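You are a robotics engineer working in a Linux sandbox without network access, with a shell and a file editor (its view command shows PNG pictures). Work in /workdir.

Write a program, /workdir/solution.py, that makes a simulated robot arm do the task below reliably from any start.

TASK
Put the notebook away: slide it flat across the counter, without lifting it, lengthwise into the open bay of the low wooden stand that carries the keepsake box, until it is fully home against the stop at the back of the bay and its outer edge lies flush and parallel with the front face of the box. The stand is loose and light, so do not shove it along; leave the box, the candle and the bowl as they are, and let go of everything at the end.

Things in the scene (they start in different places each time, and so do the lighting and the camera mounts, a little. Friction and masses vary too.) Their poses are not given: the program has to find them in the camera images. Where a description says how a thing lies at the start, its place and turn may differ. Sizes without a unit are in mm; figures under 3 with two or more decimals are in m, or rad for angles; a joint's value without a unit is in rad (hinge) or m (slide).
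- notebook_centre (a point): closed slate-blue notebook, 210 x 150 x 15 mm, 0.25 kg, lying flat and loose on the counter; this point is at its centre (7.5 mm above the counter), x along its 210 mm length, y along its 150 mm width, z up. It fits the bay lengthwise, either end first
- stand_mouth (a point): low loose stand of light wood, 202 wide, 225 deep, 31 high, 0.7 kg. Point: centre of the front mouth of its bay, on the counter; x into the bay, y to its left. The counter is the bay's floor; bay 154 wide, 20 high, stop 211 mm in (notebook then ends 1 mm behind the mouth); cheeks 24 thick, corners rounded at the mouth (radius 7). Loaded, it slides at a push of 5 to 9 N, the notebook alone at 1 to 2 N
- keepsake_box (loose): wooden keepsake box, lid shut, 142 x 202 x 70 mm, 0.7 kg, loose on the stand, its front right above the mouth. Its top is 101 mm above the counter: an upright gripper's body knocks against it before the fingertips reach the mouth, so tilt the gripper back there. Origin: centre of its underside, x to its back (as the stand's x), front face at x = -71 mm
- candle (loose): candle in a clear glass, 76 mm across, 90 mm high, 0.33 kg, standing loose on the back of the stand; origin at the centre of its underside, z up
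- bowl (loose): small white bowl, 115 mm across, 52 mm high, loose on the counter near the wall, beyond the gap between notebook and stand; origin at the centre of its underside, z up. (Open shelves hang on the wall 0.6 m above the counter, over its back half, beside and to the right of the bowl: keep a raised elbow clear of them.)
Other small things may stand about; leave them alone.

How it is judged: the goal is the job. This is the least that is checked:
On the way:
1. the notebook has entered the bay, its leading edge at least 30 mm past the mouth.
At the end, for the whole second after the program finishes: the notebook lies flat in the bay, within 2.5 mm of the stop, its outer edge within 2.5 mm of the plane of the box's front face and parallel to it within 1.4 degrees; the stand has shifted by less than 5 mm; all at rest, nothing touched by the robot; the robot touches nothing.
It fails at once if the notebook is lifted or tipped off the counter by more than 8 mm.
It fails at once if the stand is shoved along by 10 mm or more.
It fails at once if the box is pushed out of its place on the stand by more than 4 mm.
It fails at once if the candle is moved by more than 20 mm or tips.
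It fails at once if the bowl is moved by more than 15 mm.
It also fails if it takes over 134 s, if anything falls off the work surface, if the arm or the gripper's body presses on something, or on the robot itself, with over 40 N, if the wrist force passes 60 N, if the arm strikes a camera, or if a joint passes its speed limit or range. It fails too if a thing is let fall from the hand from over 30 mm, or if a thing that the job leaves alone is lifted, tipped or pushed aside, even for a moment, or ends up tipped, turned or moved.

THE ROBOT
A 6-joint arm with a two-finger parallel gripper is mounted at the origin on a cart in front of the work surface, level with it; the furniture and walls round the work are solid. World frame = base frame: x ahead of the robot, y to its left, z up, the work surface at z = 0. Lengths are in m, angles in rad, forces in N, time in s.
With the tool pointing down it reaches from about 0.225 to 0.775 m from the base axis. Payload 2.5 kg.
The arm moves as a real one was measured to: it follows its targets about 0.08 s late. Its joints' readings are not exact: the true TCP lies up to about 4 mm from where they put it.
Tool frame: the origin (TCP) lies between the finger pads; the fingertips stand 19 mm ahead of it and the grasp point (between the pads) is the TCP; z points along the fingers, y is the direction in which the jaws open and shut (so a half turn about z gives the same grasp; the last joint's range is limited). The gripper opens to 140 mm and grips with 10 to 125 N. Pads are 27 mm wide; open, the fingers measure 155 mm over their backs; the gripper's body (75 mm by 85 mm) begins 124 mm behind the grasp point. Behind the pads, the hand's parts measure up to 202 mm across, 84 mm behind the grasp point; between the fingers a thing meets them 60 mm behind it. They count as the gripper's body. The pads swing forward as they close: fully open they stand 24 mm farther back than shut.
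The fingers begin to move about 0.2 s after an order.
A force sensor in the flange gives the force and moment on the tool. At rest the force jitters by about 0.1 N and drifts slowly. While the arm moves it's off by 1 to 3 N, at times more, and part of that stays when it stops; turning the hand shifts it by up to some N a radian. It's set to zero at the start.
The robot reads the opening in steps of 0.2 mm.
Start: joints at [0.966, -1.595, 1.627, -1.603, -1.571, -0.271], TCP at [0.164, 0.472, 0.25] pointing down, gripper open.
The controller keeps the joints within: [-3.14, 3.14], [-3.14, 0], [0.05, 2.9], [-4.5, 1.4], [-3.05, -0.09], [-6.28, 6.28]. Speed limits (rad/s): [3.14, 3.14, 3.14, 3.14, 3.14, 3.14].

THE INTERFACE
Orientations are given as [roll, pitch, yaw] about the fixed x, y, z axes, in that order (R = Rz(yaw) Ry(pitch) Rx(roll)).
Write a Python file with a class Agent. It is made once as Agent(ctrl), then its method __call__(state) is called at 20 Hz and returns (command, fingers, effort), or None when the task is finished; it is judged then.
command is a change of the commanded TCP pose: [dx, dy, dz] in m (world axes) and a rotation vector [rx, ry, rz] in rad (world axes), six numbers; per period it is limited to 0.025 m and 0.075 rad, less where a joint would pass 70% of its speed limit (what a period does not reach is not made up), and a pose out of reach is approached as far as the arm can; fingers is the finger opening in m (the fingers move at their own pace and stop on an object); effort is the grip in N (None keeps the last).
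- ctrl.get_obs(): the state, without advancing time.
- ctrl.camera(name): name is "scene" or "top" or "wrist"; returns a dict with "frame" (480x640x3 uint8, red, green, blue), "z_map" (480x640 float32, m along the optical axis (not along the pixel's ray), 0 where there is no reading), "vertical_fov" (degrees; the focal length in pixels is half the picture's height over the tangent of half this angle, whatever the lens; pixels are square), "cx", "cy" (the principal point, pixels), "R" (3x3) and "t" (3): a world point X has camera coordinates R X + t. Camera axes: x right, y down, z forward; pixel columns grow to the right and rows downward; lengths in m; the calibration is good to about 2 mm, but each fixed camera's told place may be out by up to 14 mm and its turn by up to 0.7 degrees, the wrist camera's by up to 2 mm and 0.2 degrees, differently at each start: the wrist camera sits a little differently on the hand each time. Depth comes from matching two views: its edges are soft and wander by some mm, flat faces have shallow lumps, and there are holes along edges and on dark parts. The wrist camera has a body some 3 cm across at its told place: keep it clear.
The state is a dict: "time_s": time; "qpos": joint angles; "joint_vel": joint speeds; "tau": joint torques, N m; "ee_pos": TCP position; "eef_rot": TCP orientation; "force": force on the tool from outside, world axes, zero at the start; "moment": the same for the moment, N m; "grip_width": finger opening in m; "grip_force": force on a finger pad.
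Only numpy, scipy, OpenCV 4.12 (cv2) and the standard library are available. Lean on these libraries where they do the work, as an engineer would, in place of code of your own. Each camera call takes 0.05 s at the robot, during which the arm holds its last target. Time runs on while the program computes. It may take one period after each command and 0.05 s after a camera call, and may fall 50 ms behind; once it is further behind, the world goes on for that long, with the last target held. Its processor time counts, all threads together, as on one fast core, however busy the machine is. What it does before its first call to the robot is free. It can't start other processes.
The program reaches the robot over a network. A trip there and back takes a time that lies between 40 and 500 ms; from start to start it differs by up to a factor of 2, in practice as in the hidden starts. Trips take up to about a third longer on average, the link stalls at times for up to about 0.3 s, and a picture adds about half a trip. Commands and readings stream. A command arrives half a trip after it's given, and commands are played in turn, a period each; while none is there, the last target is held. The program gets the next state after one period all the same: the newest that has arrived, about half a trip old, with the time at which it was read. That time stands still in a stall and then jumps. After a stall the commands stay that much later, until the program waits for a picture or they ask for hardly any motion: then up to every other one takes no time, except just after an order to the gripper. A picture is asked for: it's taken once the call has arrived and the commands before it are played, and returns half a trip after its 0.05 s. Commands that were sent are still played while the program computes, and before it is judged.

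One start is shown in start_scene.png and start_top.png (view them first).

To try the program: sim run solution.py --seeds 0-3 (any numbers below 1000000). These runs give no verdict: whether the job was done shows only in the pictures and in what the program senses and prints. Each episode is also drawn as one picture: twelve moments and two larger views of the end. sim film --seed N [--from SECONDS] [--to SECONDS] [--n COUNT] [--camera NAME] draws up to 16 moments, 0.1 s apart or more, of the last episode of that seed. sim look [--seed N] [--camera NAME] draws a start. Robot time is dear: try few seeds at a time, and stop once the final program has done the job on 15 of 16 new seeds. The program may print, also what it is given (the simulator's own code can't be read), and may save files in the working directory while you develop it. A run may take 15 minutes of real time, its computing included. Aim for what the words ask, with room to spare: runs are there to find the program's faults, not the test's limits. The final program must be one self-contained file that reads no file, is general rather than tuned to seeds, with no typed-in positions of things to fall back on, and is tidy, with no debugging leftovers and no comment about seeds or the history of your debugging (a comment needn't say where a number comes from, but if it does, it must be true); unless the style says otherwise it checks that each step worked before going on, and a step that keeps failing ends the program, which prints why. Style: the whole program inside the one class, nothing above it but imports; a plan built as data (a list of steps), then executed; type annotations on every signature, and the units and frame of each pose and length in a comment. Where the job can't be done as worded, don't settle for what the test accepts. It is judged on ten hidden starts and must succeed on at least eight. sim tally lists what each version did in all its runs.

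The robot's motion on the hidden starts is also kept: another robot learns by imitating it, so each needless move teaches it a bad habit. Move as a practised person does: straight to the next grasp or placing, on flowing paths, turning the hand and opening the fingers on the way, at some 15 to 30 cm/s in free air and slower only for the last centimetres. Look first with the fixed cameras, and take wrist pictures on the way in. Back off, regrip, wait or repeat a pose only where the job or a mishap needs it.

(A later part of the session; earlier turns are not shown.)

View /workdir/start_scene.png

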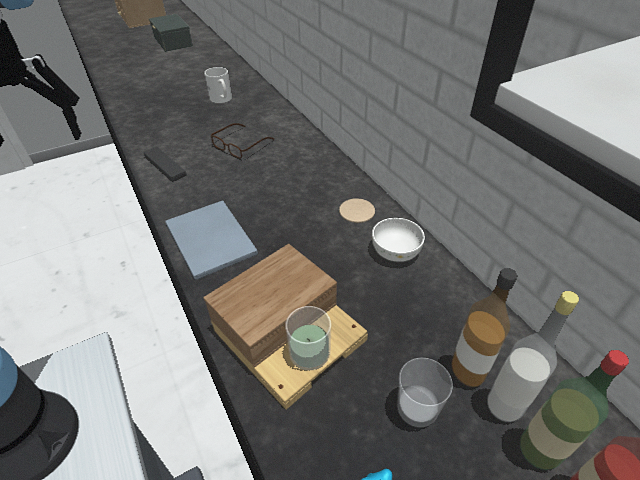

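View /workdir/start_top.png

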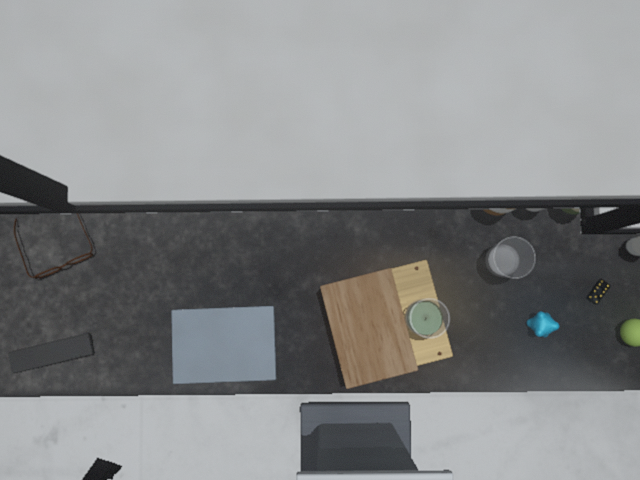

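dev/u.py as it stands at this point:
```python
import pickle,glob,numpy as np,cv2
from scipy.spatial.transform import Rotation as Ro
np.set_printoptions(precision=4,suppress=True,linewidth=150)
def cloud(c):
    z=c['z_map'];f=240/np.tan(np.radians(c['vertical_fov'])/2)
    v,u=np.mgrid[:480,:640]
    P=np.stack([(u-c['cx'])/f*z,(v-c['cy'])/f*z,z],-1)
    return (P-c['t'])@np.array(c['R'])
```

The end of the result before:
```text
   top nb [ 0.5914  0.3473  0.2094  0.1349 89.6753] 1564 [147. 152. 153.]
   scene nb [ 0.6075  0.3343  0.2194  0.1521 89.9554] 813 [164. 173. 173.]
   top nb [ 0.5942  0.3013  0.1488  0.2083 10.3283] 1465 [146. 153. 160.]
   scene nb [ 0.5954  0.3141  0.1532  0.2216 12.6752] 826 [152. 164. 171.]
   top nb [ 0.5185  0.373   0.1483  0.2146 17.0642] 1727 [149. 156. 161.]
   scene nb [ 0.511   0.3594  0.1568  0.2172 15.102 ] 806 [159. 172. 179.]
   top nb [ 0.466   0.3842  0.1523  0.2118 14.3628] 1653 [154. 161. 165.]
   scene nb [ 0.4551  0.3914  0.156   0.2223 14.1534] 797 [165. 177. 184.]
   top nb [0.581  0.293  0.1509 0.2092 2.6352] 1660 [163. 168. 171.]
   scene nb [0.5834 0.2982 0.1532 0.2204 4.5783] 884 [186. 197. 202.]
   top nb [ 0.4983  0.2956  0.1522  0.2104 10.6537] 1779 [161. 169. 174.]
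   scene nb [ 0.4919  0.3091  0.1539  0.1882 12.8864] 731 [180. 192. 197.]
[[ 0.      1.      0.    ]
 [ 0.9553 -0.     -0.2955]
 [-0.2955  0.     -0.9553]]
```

```bash
cd /workdir; sim run dev/e1.py --seeds 0; cd dev; cat > v1.py <<'E'
from u import *
import sys
fn=sorted(glob.glob('e1_*.pkl'))[-1];log,pics=pickle.load(open(fn,'rb'))
for i,(tag,p,r,st) in enumerate(log):
    if tag and (i%2==0): print(tag,'%.2f'%st['time_s'],p*1000,(st['ee_pos']-p)*1000,st['force'].round(1),st['moment'].round(2),st['grip_width'],round(st['grip_force'],1))
im=[pics[k]['frame'][...,::-1] for k in('look1','look2','look3','pressed','dragged','scene2')]
cv2.imwrite('../m.png',np.vstack([np.hstack(im[:3]),np.hstack(im[3:])]))
E
python3 v1.py
```

View /workdir/m.png

```text
seed 0: ran (20.36 s)
  peaks (forces smoothed over 0.04 s; joint_speed as a share of its limit): {'wrist_N': 25.79, 'joint_speed': 0.18}
  printed:
    [0.5127 0.3608] -1.2926231921131812 [ 0.5477 -0.0169] -1.5699377352977812
    [0.5017 0.3992 0.0218] [-8.427  -3.6163 23.3046]
seed 0 drawn, picture: /workdir/pics/film_7_0.png
1 run
down 7.23 [501.6713 399.2143  35.8   ] [-0.0161 -0.0092  0.16  ] [-5.2 -0.6 -2.3] [ 0.54  0.32 -0.05] 0.10994000000000001 0.0
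down 8.01 [501.6713 399.2143  35.4   ] [0.0028 0.0038 0.6017] [-5.2 -0.8 -2.3] [ 0.55  0.32 -0.03] 0.10994000000000001 0.0
down 8.11 [501.6713 399.2143  35.    ] [0.0009 0.0025 1.0086] [-4.9 -0.8 -2.6] [ 0.54  0.31 -0.04] 0.10994000000000001 0.0
down 8.19 [501.6713 399.2143  34.6   ] [-0.0003  0.0016  1.4009] [-5.  -0.7 -2.2] [ 0.55  0.32 -0.04] 0.10994000000000001 0.0
down 8.31 [501.6713 399.2143  34.2   ] [-0.0003  0.0016  1.8009] [-5.2 -0.8 -2.3] [ 0.54  0.32 -0.04] 0.10994000000000001 0.0
down 8.41 [501.6713 399.2143  33.8   ] [0.005  0.0053 2.0722] [-5.3 -0.9 -2.5] [ 0.54  0.31 -0.05] 0.10994000000000001 0.0
down 8.51 [501.6713 399.2143  33.4   ] [0.0083 0.0076 2.1833] [-5.1 -0.4 -2.6] [ 0.56  0.31 -0.04] 0.10994000000000001 0.0
down 8.60 [501.6713 399.2143  33.    ] [0.0048 0.0052 2.2221] [-5.  -0.9 -2.4] [ 0.54  0.31 -0.04] 0.10994000000000001 0.0
down 8.69 [501.6713 399.2143  32.6   ] [-0.002   0.0005  2.249 ] [-5.3 -0.8 -2.4] [ 0.55  0.32 -0.05] 0.10994000000000001 0.0
down 8.81 [501.6713 399.2143  32.2   ] [-0.0009  0.0012  2.178 ] [-5.  -0.9 -2.4] [ 0.54  0.31 -0.05] 0.10994000000000001 0.0
down 8.88 [501.6713 399.2143  31.8   ] [-0.006   0.0071  2.2774] [-5.2 -0.8 -2.7] [ 0.55  0.31 -0.05] 0.10994000000000001 0.0
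down 9.00 [501.6713 399.2143  31.4   ] [-0.0026  0.0001  2.2134] [-5.3 -1.1 -2.3] [ 0.53  0.32 -0.05] 0.10994000000000001 0.0
down 9.11 [501.6713 399.2143  31.    ] [-0.0013  0.001   2.18  ] [-5.6 -1.3 -2.4] [ 0.52  0.32 -0.04] 0.10994000000000001 0.0
down 9.21 [501.6713 399.2143  30.6   ] [-0.0055  0.0074  2.1799] [-5.6 -1.5 -2.4] [ 0.53  0.32 -0.04] 0.10994000000000001 0.0
down 9.31 [501.6713 399.2143  30.2   ] [ 0.0044 -0.0044  2.1799] [-5.3 -1.5 -2.1] [ 0.52  0.32 -0.04] 0.10994000000000001 0.0
down 9.41 [501.6713 399.2143  29.8   ] [-0.0003  0.0016  2.18  ] [-5.3 -1.  -2.1] [ 0.54  0.33 -0.03] 0.10994000000000001 0.0
down 9.45 [501.6713 399.2143  29.4   ] [0.0014 0.0028 2.4175] [-5.2 -1.1 -2.3] [ 0.53  0.33 -0.04] 0.10994000000000001 0.0
down 9.61 [501.6713 399.2143  29.    ] [-0.001   0.0012  2.1804] [-4.9 -1.4 -2.2] [ 0.52  0.32 -0.05] 0.10994000000000001 0.0
down 9.69 [501.6713 399.2143  28.6   ] [-0.0024  0.0002  2.247 ] [-5.  -1.3 -2.4] [ 0.52  0.32 -0.05] 0.10994000000000001 0.0
down 9.81 [501.6713 399.2143  28.2   ] [-0.0039 -0.0008  2.1734] [-5.2 -1.7 -2.2] [ 0.51  0.31 -0.05] 0.10994000000000001 0.0
down 9.90 [501.6713 399.2143  27.8   ] [0.0007 0.0024 2.2196] [-5.3 -1.3 -2.2] [ 0.51  0.31 -0.04] 0.10994000000000001 0.0
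down 10.00 [501.6713 399.2143  27.4   ] [ 0.0002 -0.0025  2.2135] [-5.1 -1.7 -2.1] [ 0.5   0.32 -0.04] 0.10994000000000001 0.0
down 10.10 [501.6713 399.2143  27.    ] [ 0.006  -0.0033  2.218 ] [-5.2 -1.5 -1.8] [ 0.52  0.32 -0.03] 0.10994000000000001 0.0
down 10.20 [501.6713 399.2143  26.6   ] [-0.0069  0.0065  2.211 ] [-5.1 -1.4 -2.1] [ 0.52  0.31 -0.04] 0.10994000000000001 0.0
down 10.31 [501.6713 399.2143  26.2   ] [-0.0023  0.0003  2.1828] [-5.  -1.8 -2.3] [ 0.51  0.31 -0.04] 0.10994000000000001 0.0
down 10.40 [501.6713 399.2143  25.8   ] [-0.0014  0.0009  2.214 ] [-5.1 -1.2 -2. ] [ 0.52  0.3  -0.04] 0.10994000000000001 0.0
down 10.50 [501.6713 399.2143  25.4   ] [-0.0054 -0.0019  2.2072] [-4.9 -1.  -1.9] [ 0.53  0.31 -0.05] 0.10994000000000001 0.0
down 10.59 [501.6713 399.2143  25.    ] [-0.0036 -0.0006  2.2462] [-4.8 -1.  -2. ] [ 0.53  0.32 -0.05] 0.10994000000000001 0.0
down 10.70 [501.6713 399.2143  24.6   ] [-0.0062 -0.0024  2.2106] [-4.6 -1.1 -1.9] [ 0.53  0.31 -0.04] 0.10994000000000001 0.0
down 10.81 [501.6713 399.2143  24.2   ] [-0.006  -0.0022  2.1759] [-5.2 -1.3 -1.8] [ 0.52  0.33 -0.04] 0.10994000000000001 0.0
down 10.91 [501.6713 399.2143  23.8   ] [ 0.0072 -0.0071  2.1881] [-4.7 -1.  -1.9] [ 0.53  0.32 -0.04] 0.10994000000000001 0.0
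down 11.00 [501.6713 399.2143  23.4   ] [ 0.0005 -0.0023  2.2121] [-4.7 -0.9 -2.5] [ 0.54  0.31 -0.05] 0.10994000000000001 0.0
down 11.11 [501.6713 399.2143  23.    ] [-0.0041 -0.0009  2.1834] [-5.4 -1.1 -2.5] [ 0.52  0.32 -0.04] 0.10994000000000001 0.0
down 11.20 [501.6713 399.2143  22.6   ] [0.0039 0.     2.2144] [-5.3 -1.  -2.3] [ 0.52  0.31 -0.05] 0.10994000000000001 0.1
down 11.31 [501.6713 399.2143  22.2   ] [0.06   0.0163 2.3063] [-6.3 -1.4  0. ] [ 0.24  0.48 -0.1 ] 0.10994000000000001 1.4
down 11.38 [501.6713 399.2143  21.8   ] [0.0984 0.0342 2.5671] [-7.3 -1.7  2.4] [-0.03  0.71 -0.18] 0.10994000000000001 2.5
hold 11.49 [501.6713 399.2143  21.8   ] [0.1523 0.054  2.3909] [-8.4 -2.   5.9] [-0.48  1.08 -0.31] 0.10994000000000001 4.3
hold 11.60 [501.6713 399.2143  21.8   ] [0.1942 0.0748 2.2313] [-9.8 -2.5  9.7] [-0.96  1.49 -0.44] 0.10994000000000001 6.2
hold 11.69 [501.6713 399.2143  21.8   ] [0.2265 0.0935 2.1018] [-11.1  -3.   13.2] [-1.39  1.84 -0.56] 0.10994000000000001 7.8
hold 11.79 [501.6713 399.2143  21.8   ] [0.2709 0.1115 1.9729] [-11.8  -3.5  16.2] [-1.86  2.25 -0.7 ] 0.10994000000000001 9.6
hold 11.89 [501.6713 399.2143  21.8   ] [0.3144 0.1335 1.8506] [-12.9  -4.3  20.1] [-2.35  2.68 -0.83] 0.10994000000000001 11.5
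hold 11.98 [501.6713 399.2143  21.8   ] [0.3222 0.1441 1.8034] [-13.5  -4.2  21.4] [-2.51  2.79 -0.88] 0.10994000000000001 12.0
hold 12.11 [501.6713 399.2143  21.8   ] [0.3267 0.1427 1.8124] [-13.5  -4.4  21. ] [-2.49  2.79 -0.88] 0.10994000000000001 11.9
drag 12.19 [501.7256 399.0128  21.8   ] [0.2724 0.3442 1.8124] [-13.6  -4.2  21. ] [-2.5   2.78 -0.88] 0.10994000000000001 11.9
drag 12.98 [502.1465 397.4501  21.8   ] [-0.1485  1.907   1.8124] [-13.7  -4.2  21.2] [-2.5   2.79 -0.87] 0.10994000000000001 11.9
drag 13.08 [502.9547 394.4498  21.8   ] [-0.9615  4.9132  1.8124] [-13.6  -4.2  21.2] [-2.49  2.79 -0.87] 0.10994000000000001 11.9
drag 13.18 [504.115  390.1427  21.8   ] [-2.121   9.2161  1.8071] [-13.6  -4.3  20.9] [-2.5   2.79 -0.88] 0.10994000000000001 11.9
drag 13.28 [505.5921 384.6595  21.8   ] [-3.5941 14.6975  1.8124] [-13.6  -4.5  21.2] [-2.51  2.79 -0.88] 0.10994000000000001 11.9
drag 13.38 [507.3508 378.1308  21.8   ] [-5.3348 21.1385  1.802 ] [-13.9  -2.5  20.9] [-1.98  2.92 -0.85] 0.10994000000000001 11.9
drag 13.47 [509.3559 370.6873  21.8   ] [-7.2455 28.2016  1.8017] [-14.4   3.5  19.9] [-0.1   2.89 -0.69] 0.10994000000000001 11.3
drag 13.57 [511.5722 362.4598  21.8   ] [-8.3381 34.2731  1.893 ] [-8.1  6.  16.3] [ 1.1   1.35 -0.14] 0.10994000000000001 9.6
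drag 13.67 [513.9646 353.5788  21.8   ] [-9.5617 39.5575  1.8952] [-6.7  6.2 16.2] [ 1.1   1.03 -0.02] 0.10994000000000001 9.5
drag 13.78 [516.4978 344.1751  21.8   ] [-10.4457  42.8884   1.8495] [-6.6  6.3 16.4] [ 1.09  0.99 -0.01] 0.10994000000000001 9.2
drag 13.88 [519.1365 334.3793  21.8   ] [-11.3499  46.3528   1.8409] [-7.2  6.3 15.9] [ 1.11  0.99 -0.02] 0.10994000000000001 9.3
drag 13.98 [521.8457 324.3222  21.8   ] [-12.0872  49.1338   1.8245] [-7.1  6.4 17.4] [ 1.1   1.   -0.02] 0.10994000000000001 9.3
drag 14.07 [524.5901 314.1344  21.8   ] [-12.8283  51.9496   1.8244] [-6.2  6.7 16.8] [ 1.11  1.01 -0.03] 0.10994000000000001 9.4
drag 14.17 [527.3345 303.9466  21.8   ] [-13.6487  55.0852   1.822 ] [-6.5  7.1 17. ] [ 1.17  1.02 -0.02] 0.10994000000000001 9.4
drag 14.28 [530.0437 293.8894  21.8   ] [-13.6341  55.0065   1.8013] [-6.2  6.3 16.3] [ 1.14  1.04 -0.04] 0.10994000000000001 9.5
drag 14.38 [532.6825 284.0937  21.8   ] [-13.651   55.1359   1.7908] [-6.   5.5 16.7] [ 1.14  1.06 -0.05] 0.10994000000000001 9.5
drag 14.48 [535.2157 274.69    21.8   ] [-13.488   54.55     1.7726] [-6.2  6.8 17.1] [ 1.16  1.06 -0.07] 0.10994000000000001 9.6
drag 14.58 [537.608 265.809  21.8  ] [-13.1281  53.2759   1.7684] [-5.3  6.9 15.6] [ 1.17  1.07 -0.08] 0.10994000000000001 9.6
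drag 14.67 [539.8244 257.5814  21.8   ] [-13.0387  52.9949   1.7662] [-5.7  7.  17. ] [ 1.21  1.08 -0.09] 0.10994000000000001 9.7
drag 14.77 [541.8295 250.1379  21.8   ] [-12.3096  50.2914   1.7486] [-5.4  7.5 17.8] [ 1.22  1.09 -0.1 ] 0.10994000000000001 9.7
drag 14.88 [543.5882 243.6093  21.8   ] [-11.1529  46.0544   1.7465] [-5.3  6.1 16.4] [ 1.21  1.11 -0.11] 0.10994000000000001 9.8
drag 14.97 [545.0653 238.126   21.8   ] [-10.2546  42.7162   1.7382] [-6.   7.1 17.7] [ 1.25  1.15 -0.12] 0.10994000000000001 9.9
drag 15.07 [546.2255 233.8189  21.8   ] [-8.9348 37.8468  1.7312] [-5.7  7.2 17.8] [ 1.26  1.16 -0.14] 0.10994000000000001 9.9
drag 15.18 [547.0337 230.8187  21.8   ] [-7.0184 30.9128  1.7657] [-5.2  8.  18. ] [ 1.31  1.18 -0.15] 0.10994000000000001 10.2
drag 15.28 [547.4547 229.2559  21.8   ] [-5.5256 25.3426  1.7563] [-4.9  7.3 17.6] [ 1.3   1.19 -0.16] 0.10994000000000001 10.2
hold2 15.38 [547.509  229.0545  21.8   ] [-3.5625 18.0532  1.7512] [-5.5  6.6 17.8] [ 1.3   1.22 -0.17] 0.10994000000000001 10.3
hold2 15.47 [547.509  229.0545  21.8   ] [-2.1558 12.865   1.7589] [-5.4  7.4 18. ] [ 1.35  1.23 -0.18] 0.10994000000000001 10.3
hold2 15.58 [547.509  229.0545  21.8   ] [-0.7909  7.769   1.7472] [-4.5  6.8 18. ] [ 1.34  1.21 -0.19] 0.10994000000000001 10.4
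hold2 15.68 [547.509  229.0545  21.8   ] [0.1821 4.1754 1.7489] [-3.7  7.8 17.9] [ 1.36  1.2  -0.19] 0.10994000000000001 10.4
hold2 15.78 [547.509  229.0545  21.8   ] [0.7739 1.9463 1.7356] [-4.2  8.  17.9] [ 1.37  1.22 -0.21] 0.10994000000000001 10.4
hold2 15.88 [547.509  229.0545  21.8   ] [0.9865 1.1729 1.7415] [-4.9  7.9 18. ] [ 1.38  1.24 -0.2 ] 0.10994000000000001 10.4
up 15.98 [547.509  229.0545  22.0246] [0.9985 1.1243 1.5182] [-5.   8.3 18. ] [ 1.38  1.23 -0.2 ] 0.10994000000000001 10.4
up 17.45 [547.509  229.0545  23.6457] [ 1.0007  1.1286 -0.101 ] [-5.2  8.2 18.3] [ 1.36  1.23 -0.19] 0.10994000000000001 10.4
up 17.52 [547.509  229.0545  26.4387] [ 0.9948  1.1266 -2.8989] [-5.2  8.2 18.2] [ 1.38  1.23 -0.2 ] 0.10994000000000001 10.4
up 17.64 [547.509  229.0545  29.9348] [ 0.9984  1.1239 -6.3898] [-5.   8.  18.1] [ 1.37  1.22 -0.2 ] 0.10994000000000001 10.4
up 17.74 [547.509  229.0545  33.6652] [  0.9971   1.1274 -10.1214] [-5.3  8.  18.1] [ 1.37  1.23 -0.19] 0.10994000000000001 10.4
up 17.85 [547.509  229.0545  37.1613] [  0.9556   1.1178 -13.5206] [-4.   8.2 14. ] [ 1.62  0.77 -0.11] 0.10994000000000001 8.7
up 17.94 [547.509  229.0545  39.9543] [  0.7025   0.6396 -15.8238] [-1.7  2.5  2.7] [ 0.89 -0.18  0.1 ] 0.10994000000000001 2.6
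up 18.05 [547.509  229.0545  41.5754] [ -0.0069   0.0433 -15.83  ] [-2.7 -0.1 -2.5] [ 0.6   0.08 -0.03] 0.10994000000000001 0.0
up 18.15 [547.509  229.0545  41.8   ] [ -0.0329  -0.0028 -12.8834] [-3.  -0.3 -3. ] [ 0.59  0.07 -0.02] 0.10994000000000001 0.0
up 18.24 [547.509  229.0545  41.8   ] [-0.0078  0.0016 -9.5075] [-3.9 -1.1 -3.4] [ 0.57  0.1  -0.02] 0.10994000000000001 0.0
up 18.33 [547.509  229.0545  41.8   ] [ 0.0154  0.0019 -6.1803] [-2.6 -1.2 -2.6] [ 0.55  0.08 -0.01] 0.10994000000000001 0.0
up 18.44 [547.509  229.0545  41.8   ] [ 0.0291  0.0065 -2.8083] [-3.2 -0.5 -2.3] [ 0.55  0.08 -0.01] 0.10994000000000001 0.0
up 18.52 [547.509  229.0545  41.8   ] [ 0.0485  0.0205 -0.9816] [-2.9 -0.7 -1.9] [ 0.55  0.07 -0.01] 0.10994000000000001 0.0
```

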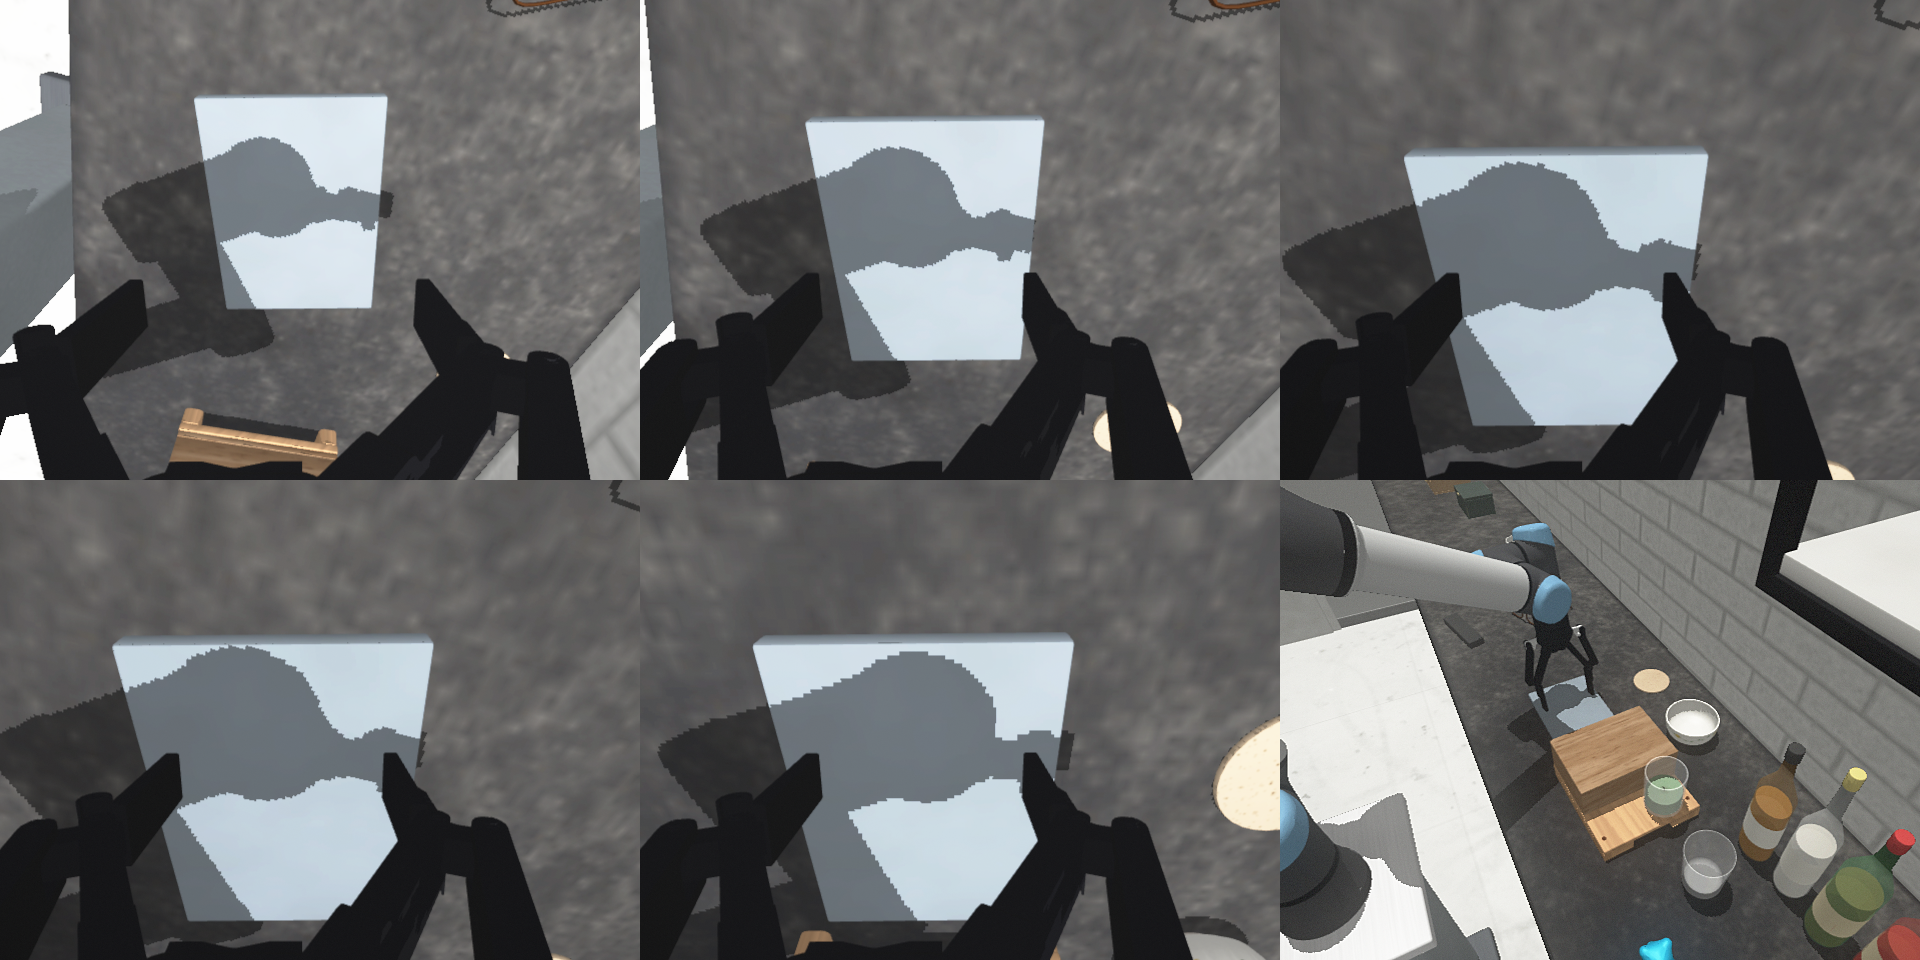

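```bash
cd /workdir/dev; python3 - <<'E'
from u import *
log,pics=pickle.load(open(sorted(glob.glob('e1_*.pkl'))[-1],'rb'))
a=pics['look1']['frame'][390:480,150:370,::-1];b=pics['pressed']['frame'][140:230,90:310,::-1];c=pics['pressed']['frame'][250:340,100:320,::-1]
cv2.imwrite('../m.png',np.vstack([cv2.resize(i,None,fx=6,fy=6,interpolation=cv2.INTER_NEAREST) for i in(a,b,c)]))
for k in('look1','look2','look3','pressed','dragged'):
    c=pics[k];P=cloud(c);z=P[...,2];ok=c['z_map']>0
    for lo,hi in((-.006,.006),(.010,.021)):
        m=ok&(z>lo)&(z<hi);m=cv2.erode(m.astype(np.uint8),np.ones((3,3)))>0;Q=P[m];A=np.c_[Q[:,:2]-Q[:,:2].mean(0),np.ones(len(Q))];kk=np.linalg.lstsq(A,Q[:,2],rcond=None)[0]
        print(k,kk*1000,np.std(Q[:,2]-A@kk)*1000)
    R=c['R'];Rt=Ro.from_euler('xyz',c['st']['eef_rot']).as_matrix();print('  ',Rt.T@(-R.T@c['t']-c['st']['ee_pos']))
E
cd ..; for s in $(seq 6 45); do sim look --seed $s --camera top >/dev/null; done; python3 -c "
import cv2,numpy as np
im=[cv2.imread(f'pics/look_{i}.png')[160:420,80:560] for i in range(9,49)]
cv2.imwrite('m2.png',cv2.resize(np.vstack([np.hstack(im[i:i+5]) for i in range(0,40,5)]),None,fx=.8,fy=.8))"
```

View /workdir/m.png

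View /workdir/m2.png

```text
look1 [-0.7777 -8.2338 -0.0689] 0.8597449506146652
look1 [-0.5772 -6.9065 14.9764] 0.9074597051378114
   [ 0.0813  0.0208 -0.2048]
look2 [-0.7455 -8.175   0.0253] 0.7717984829267074
look2 [-1.9553 -7.9036 15.2337] 0.7889498404643472
   [ 0.0813  0.0207 -0.2048]
look3 [-0.9346 -8.2537  0.079 ] 0.6951695852486507
look3 [-0.6861 -8.4544 15.5167] 0.6690907294334394
   [ 0.0813  0.0207 -0.2048]
pressed [-1.1033 -8.0828 -0.1285] 0.6930438941487105
pressed [-0.5839 -8.2718 15.3612] 0.6558130195871524
   [ 0.0813  0.0207 -0.2049]
dragged [-2.305  -8.6956 -0.1771] 1.0345684309797172
dragged [-2.9995 -8.217  15.237 ] 0.6552895989462064
   [ 0.0813  0.0207 -0.2049]
```

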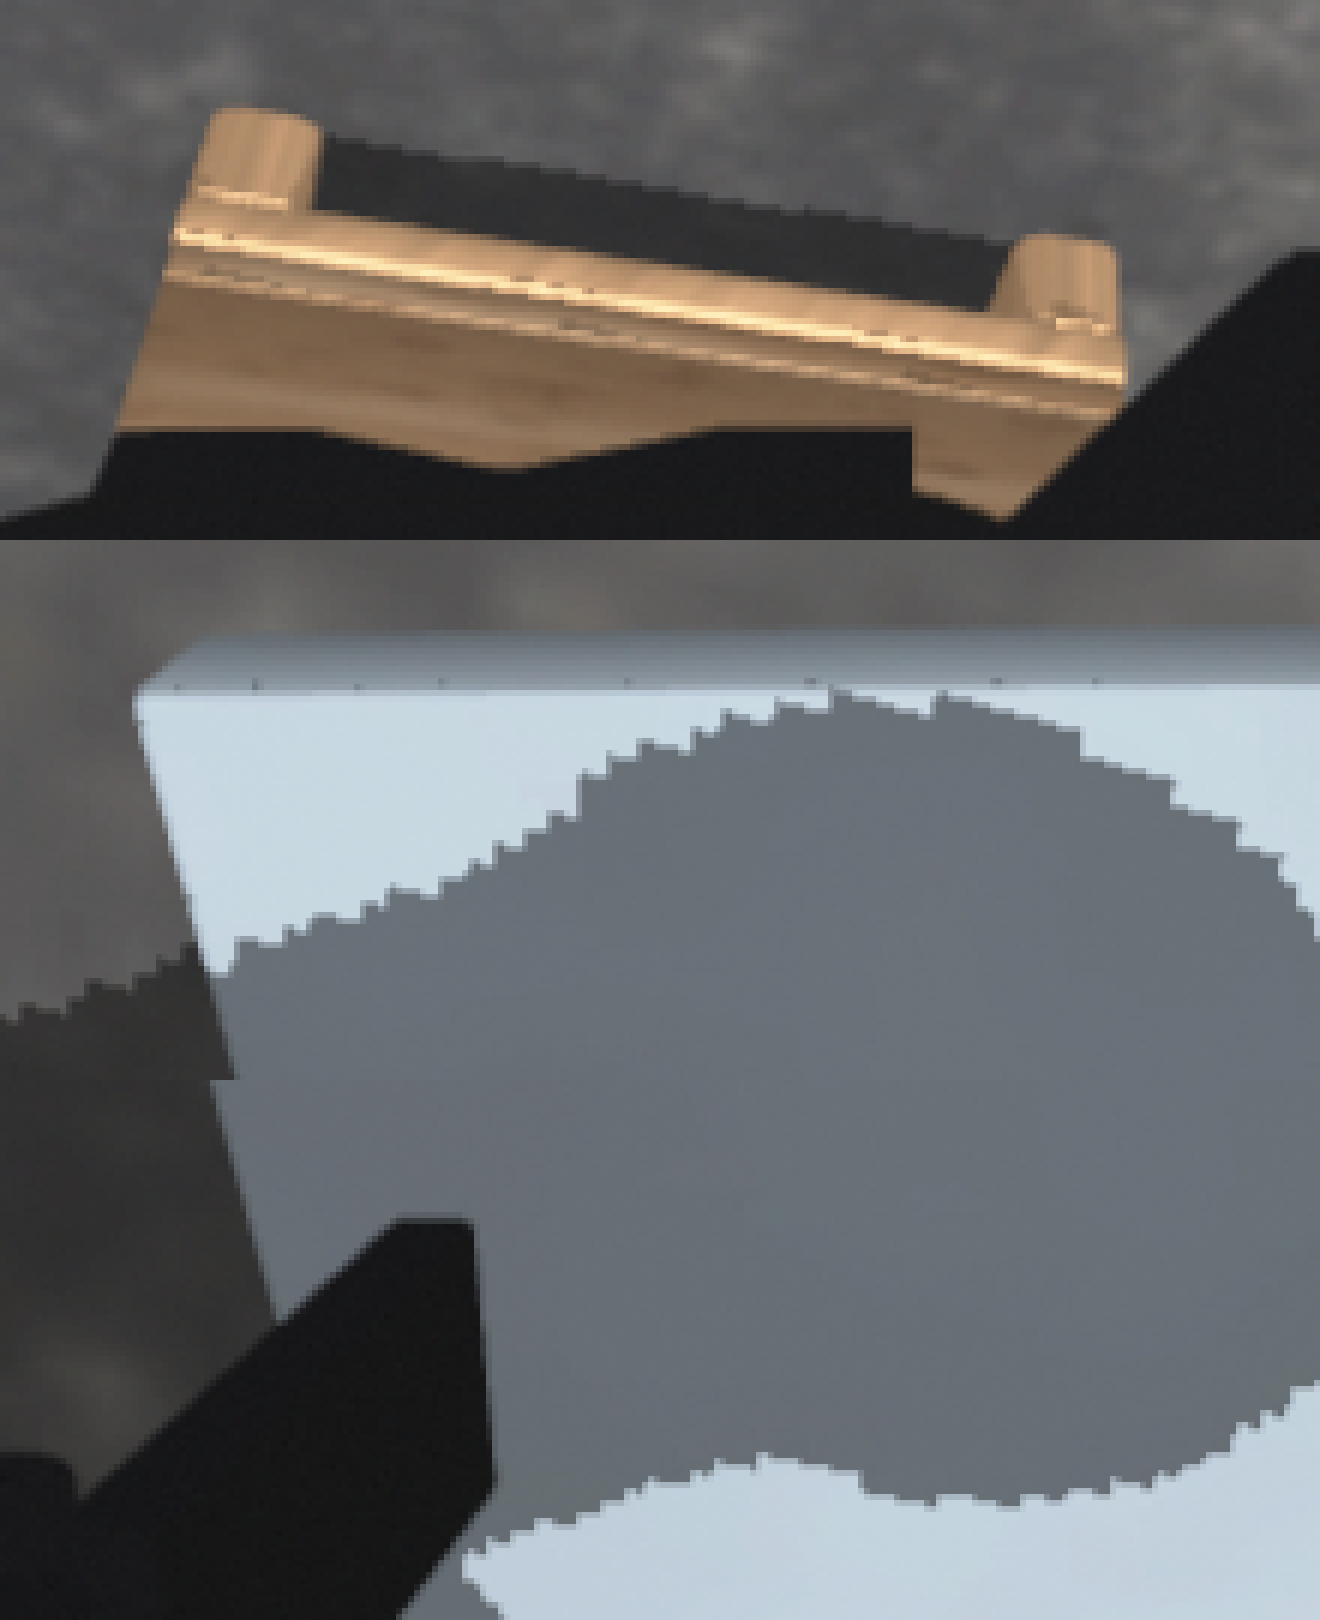

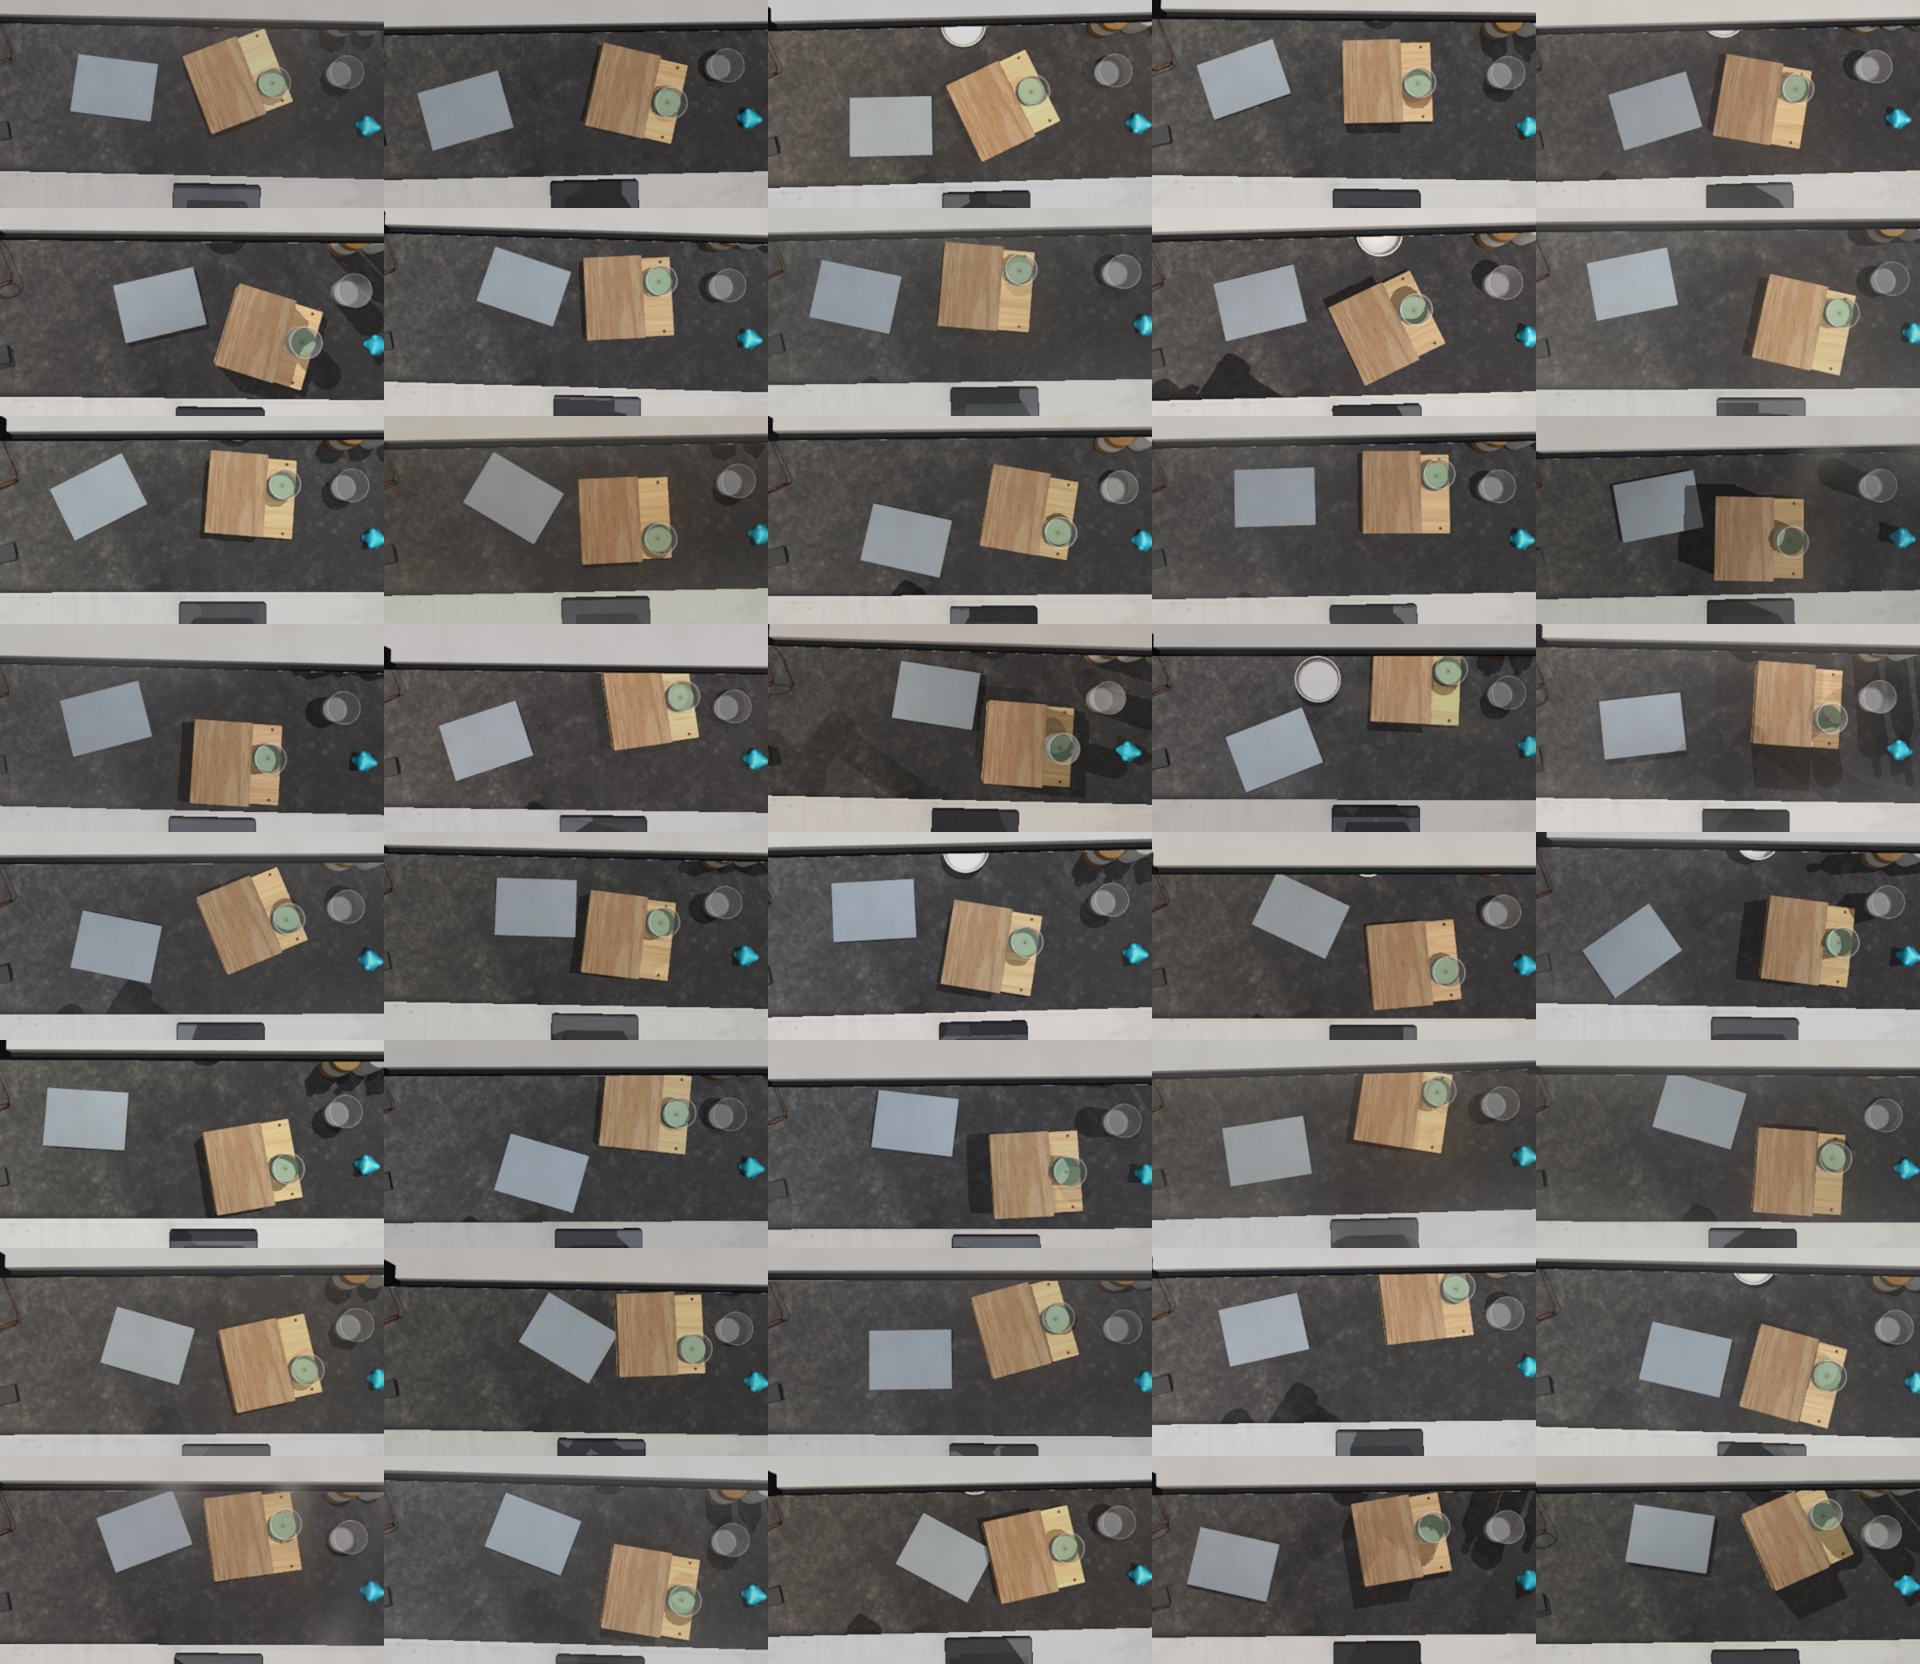

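```bash
cd /workdir; for s in 24 43 14; do sim look --seed $s --camera top; sim look --seed $s --camera scene; done >/dev/null; python3 -c "
import cv2,numpy as np
im=[cv2.imread(f'pics/look_{i}.png') for i in range(49,55)]
cv2.imwrite('m.png',np.vstack([np.hstack(im[i:i+2]) for i in range(0,6,2)]))"; for s in $(seq 46 165); do sim look --seed $s --camera top >/dev/null; done; python3 -c "
import cv2,numpy as np
im=[cv2.imread(f'pics/look_{i}.png')[170:410,100:500] for i in range(55,175)]
for k,i in enumerate(im): cv2.putText(i,str(46+k),(5,25),0,1,(0,0,255),2)
cv2.imwrite('m2.png',cv2.resize(np.vstack([np.hstack(im[i:i+10]) for i in range(0,120,10)]),None,fx=.5,fy=.5,interpolation=cv2.INTER_AREA))"
```

View /workdir/m.png

View /workdir/m2.png

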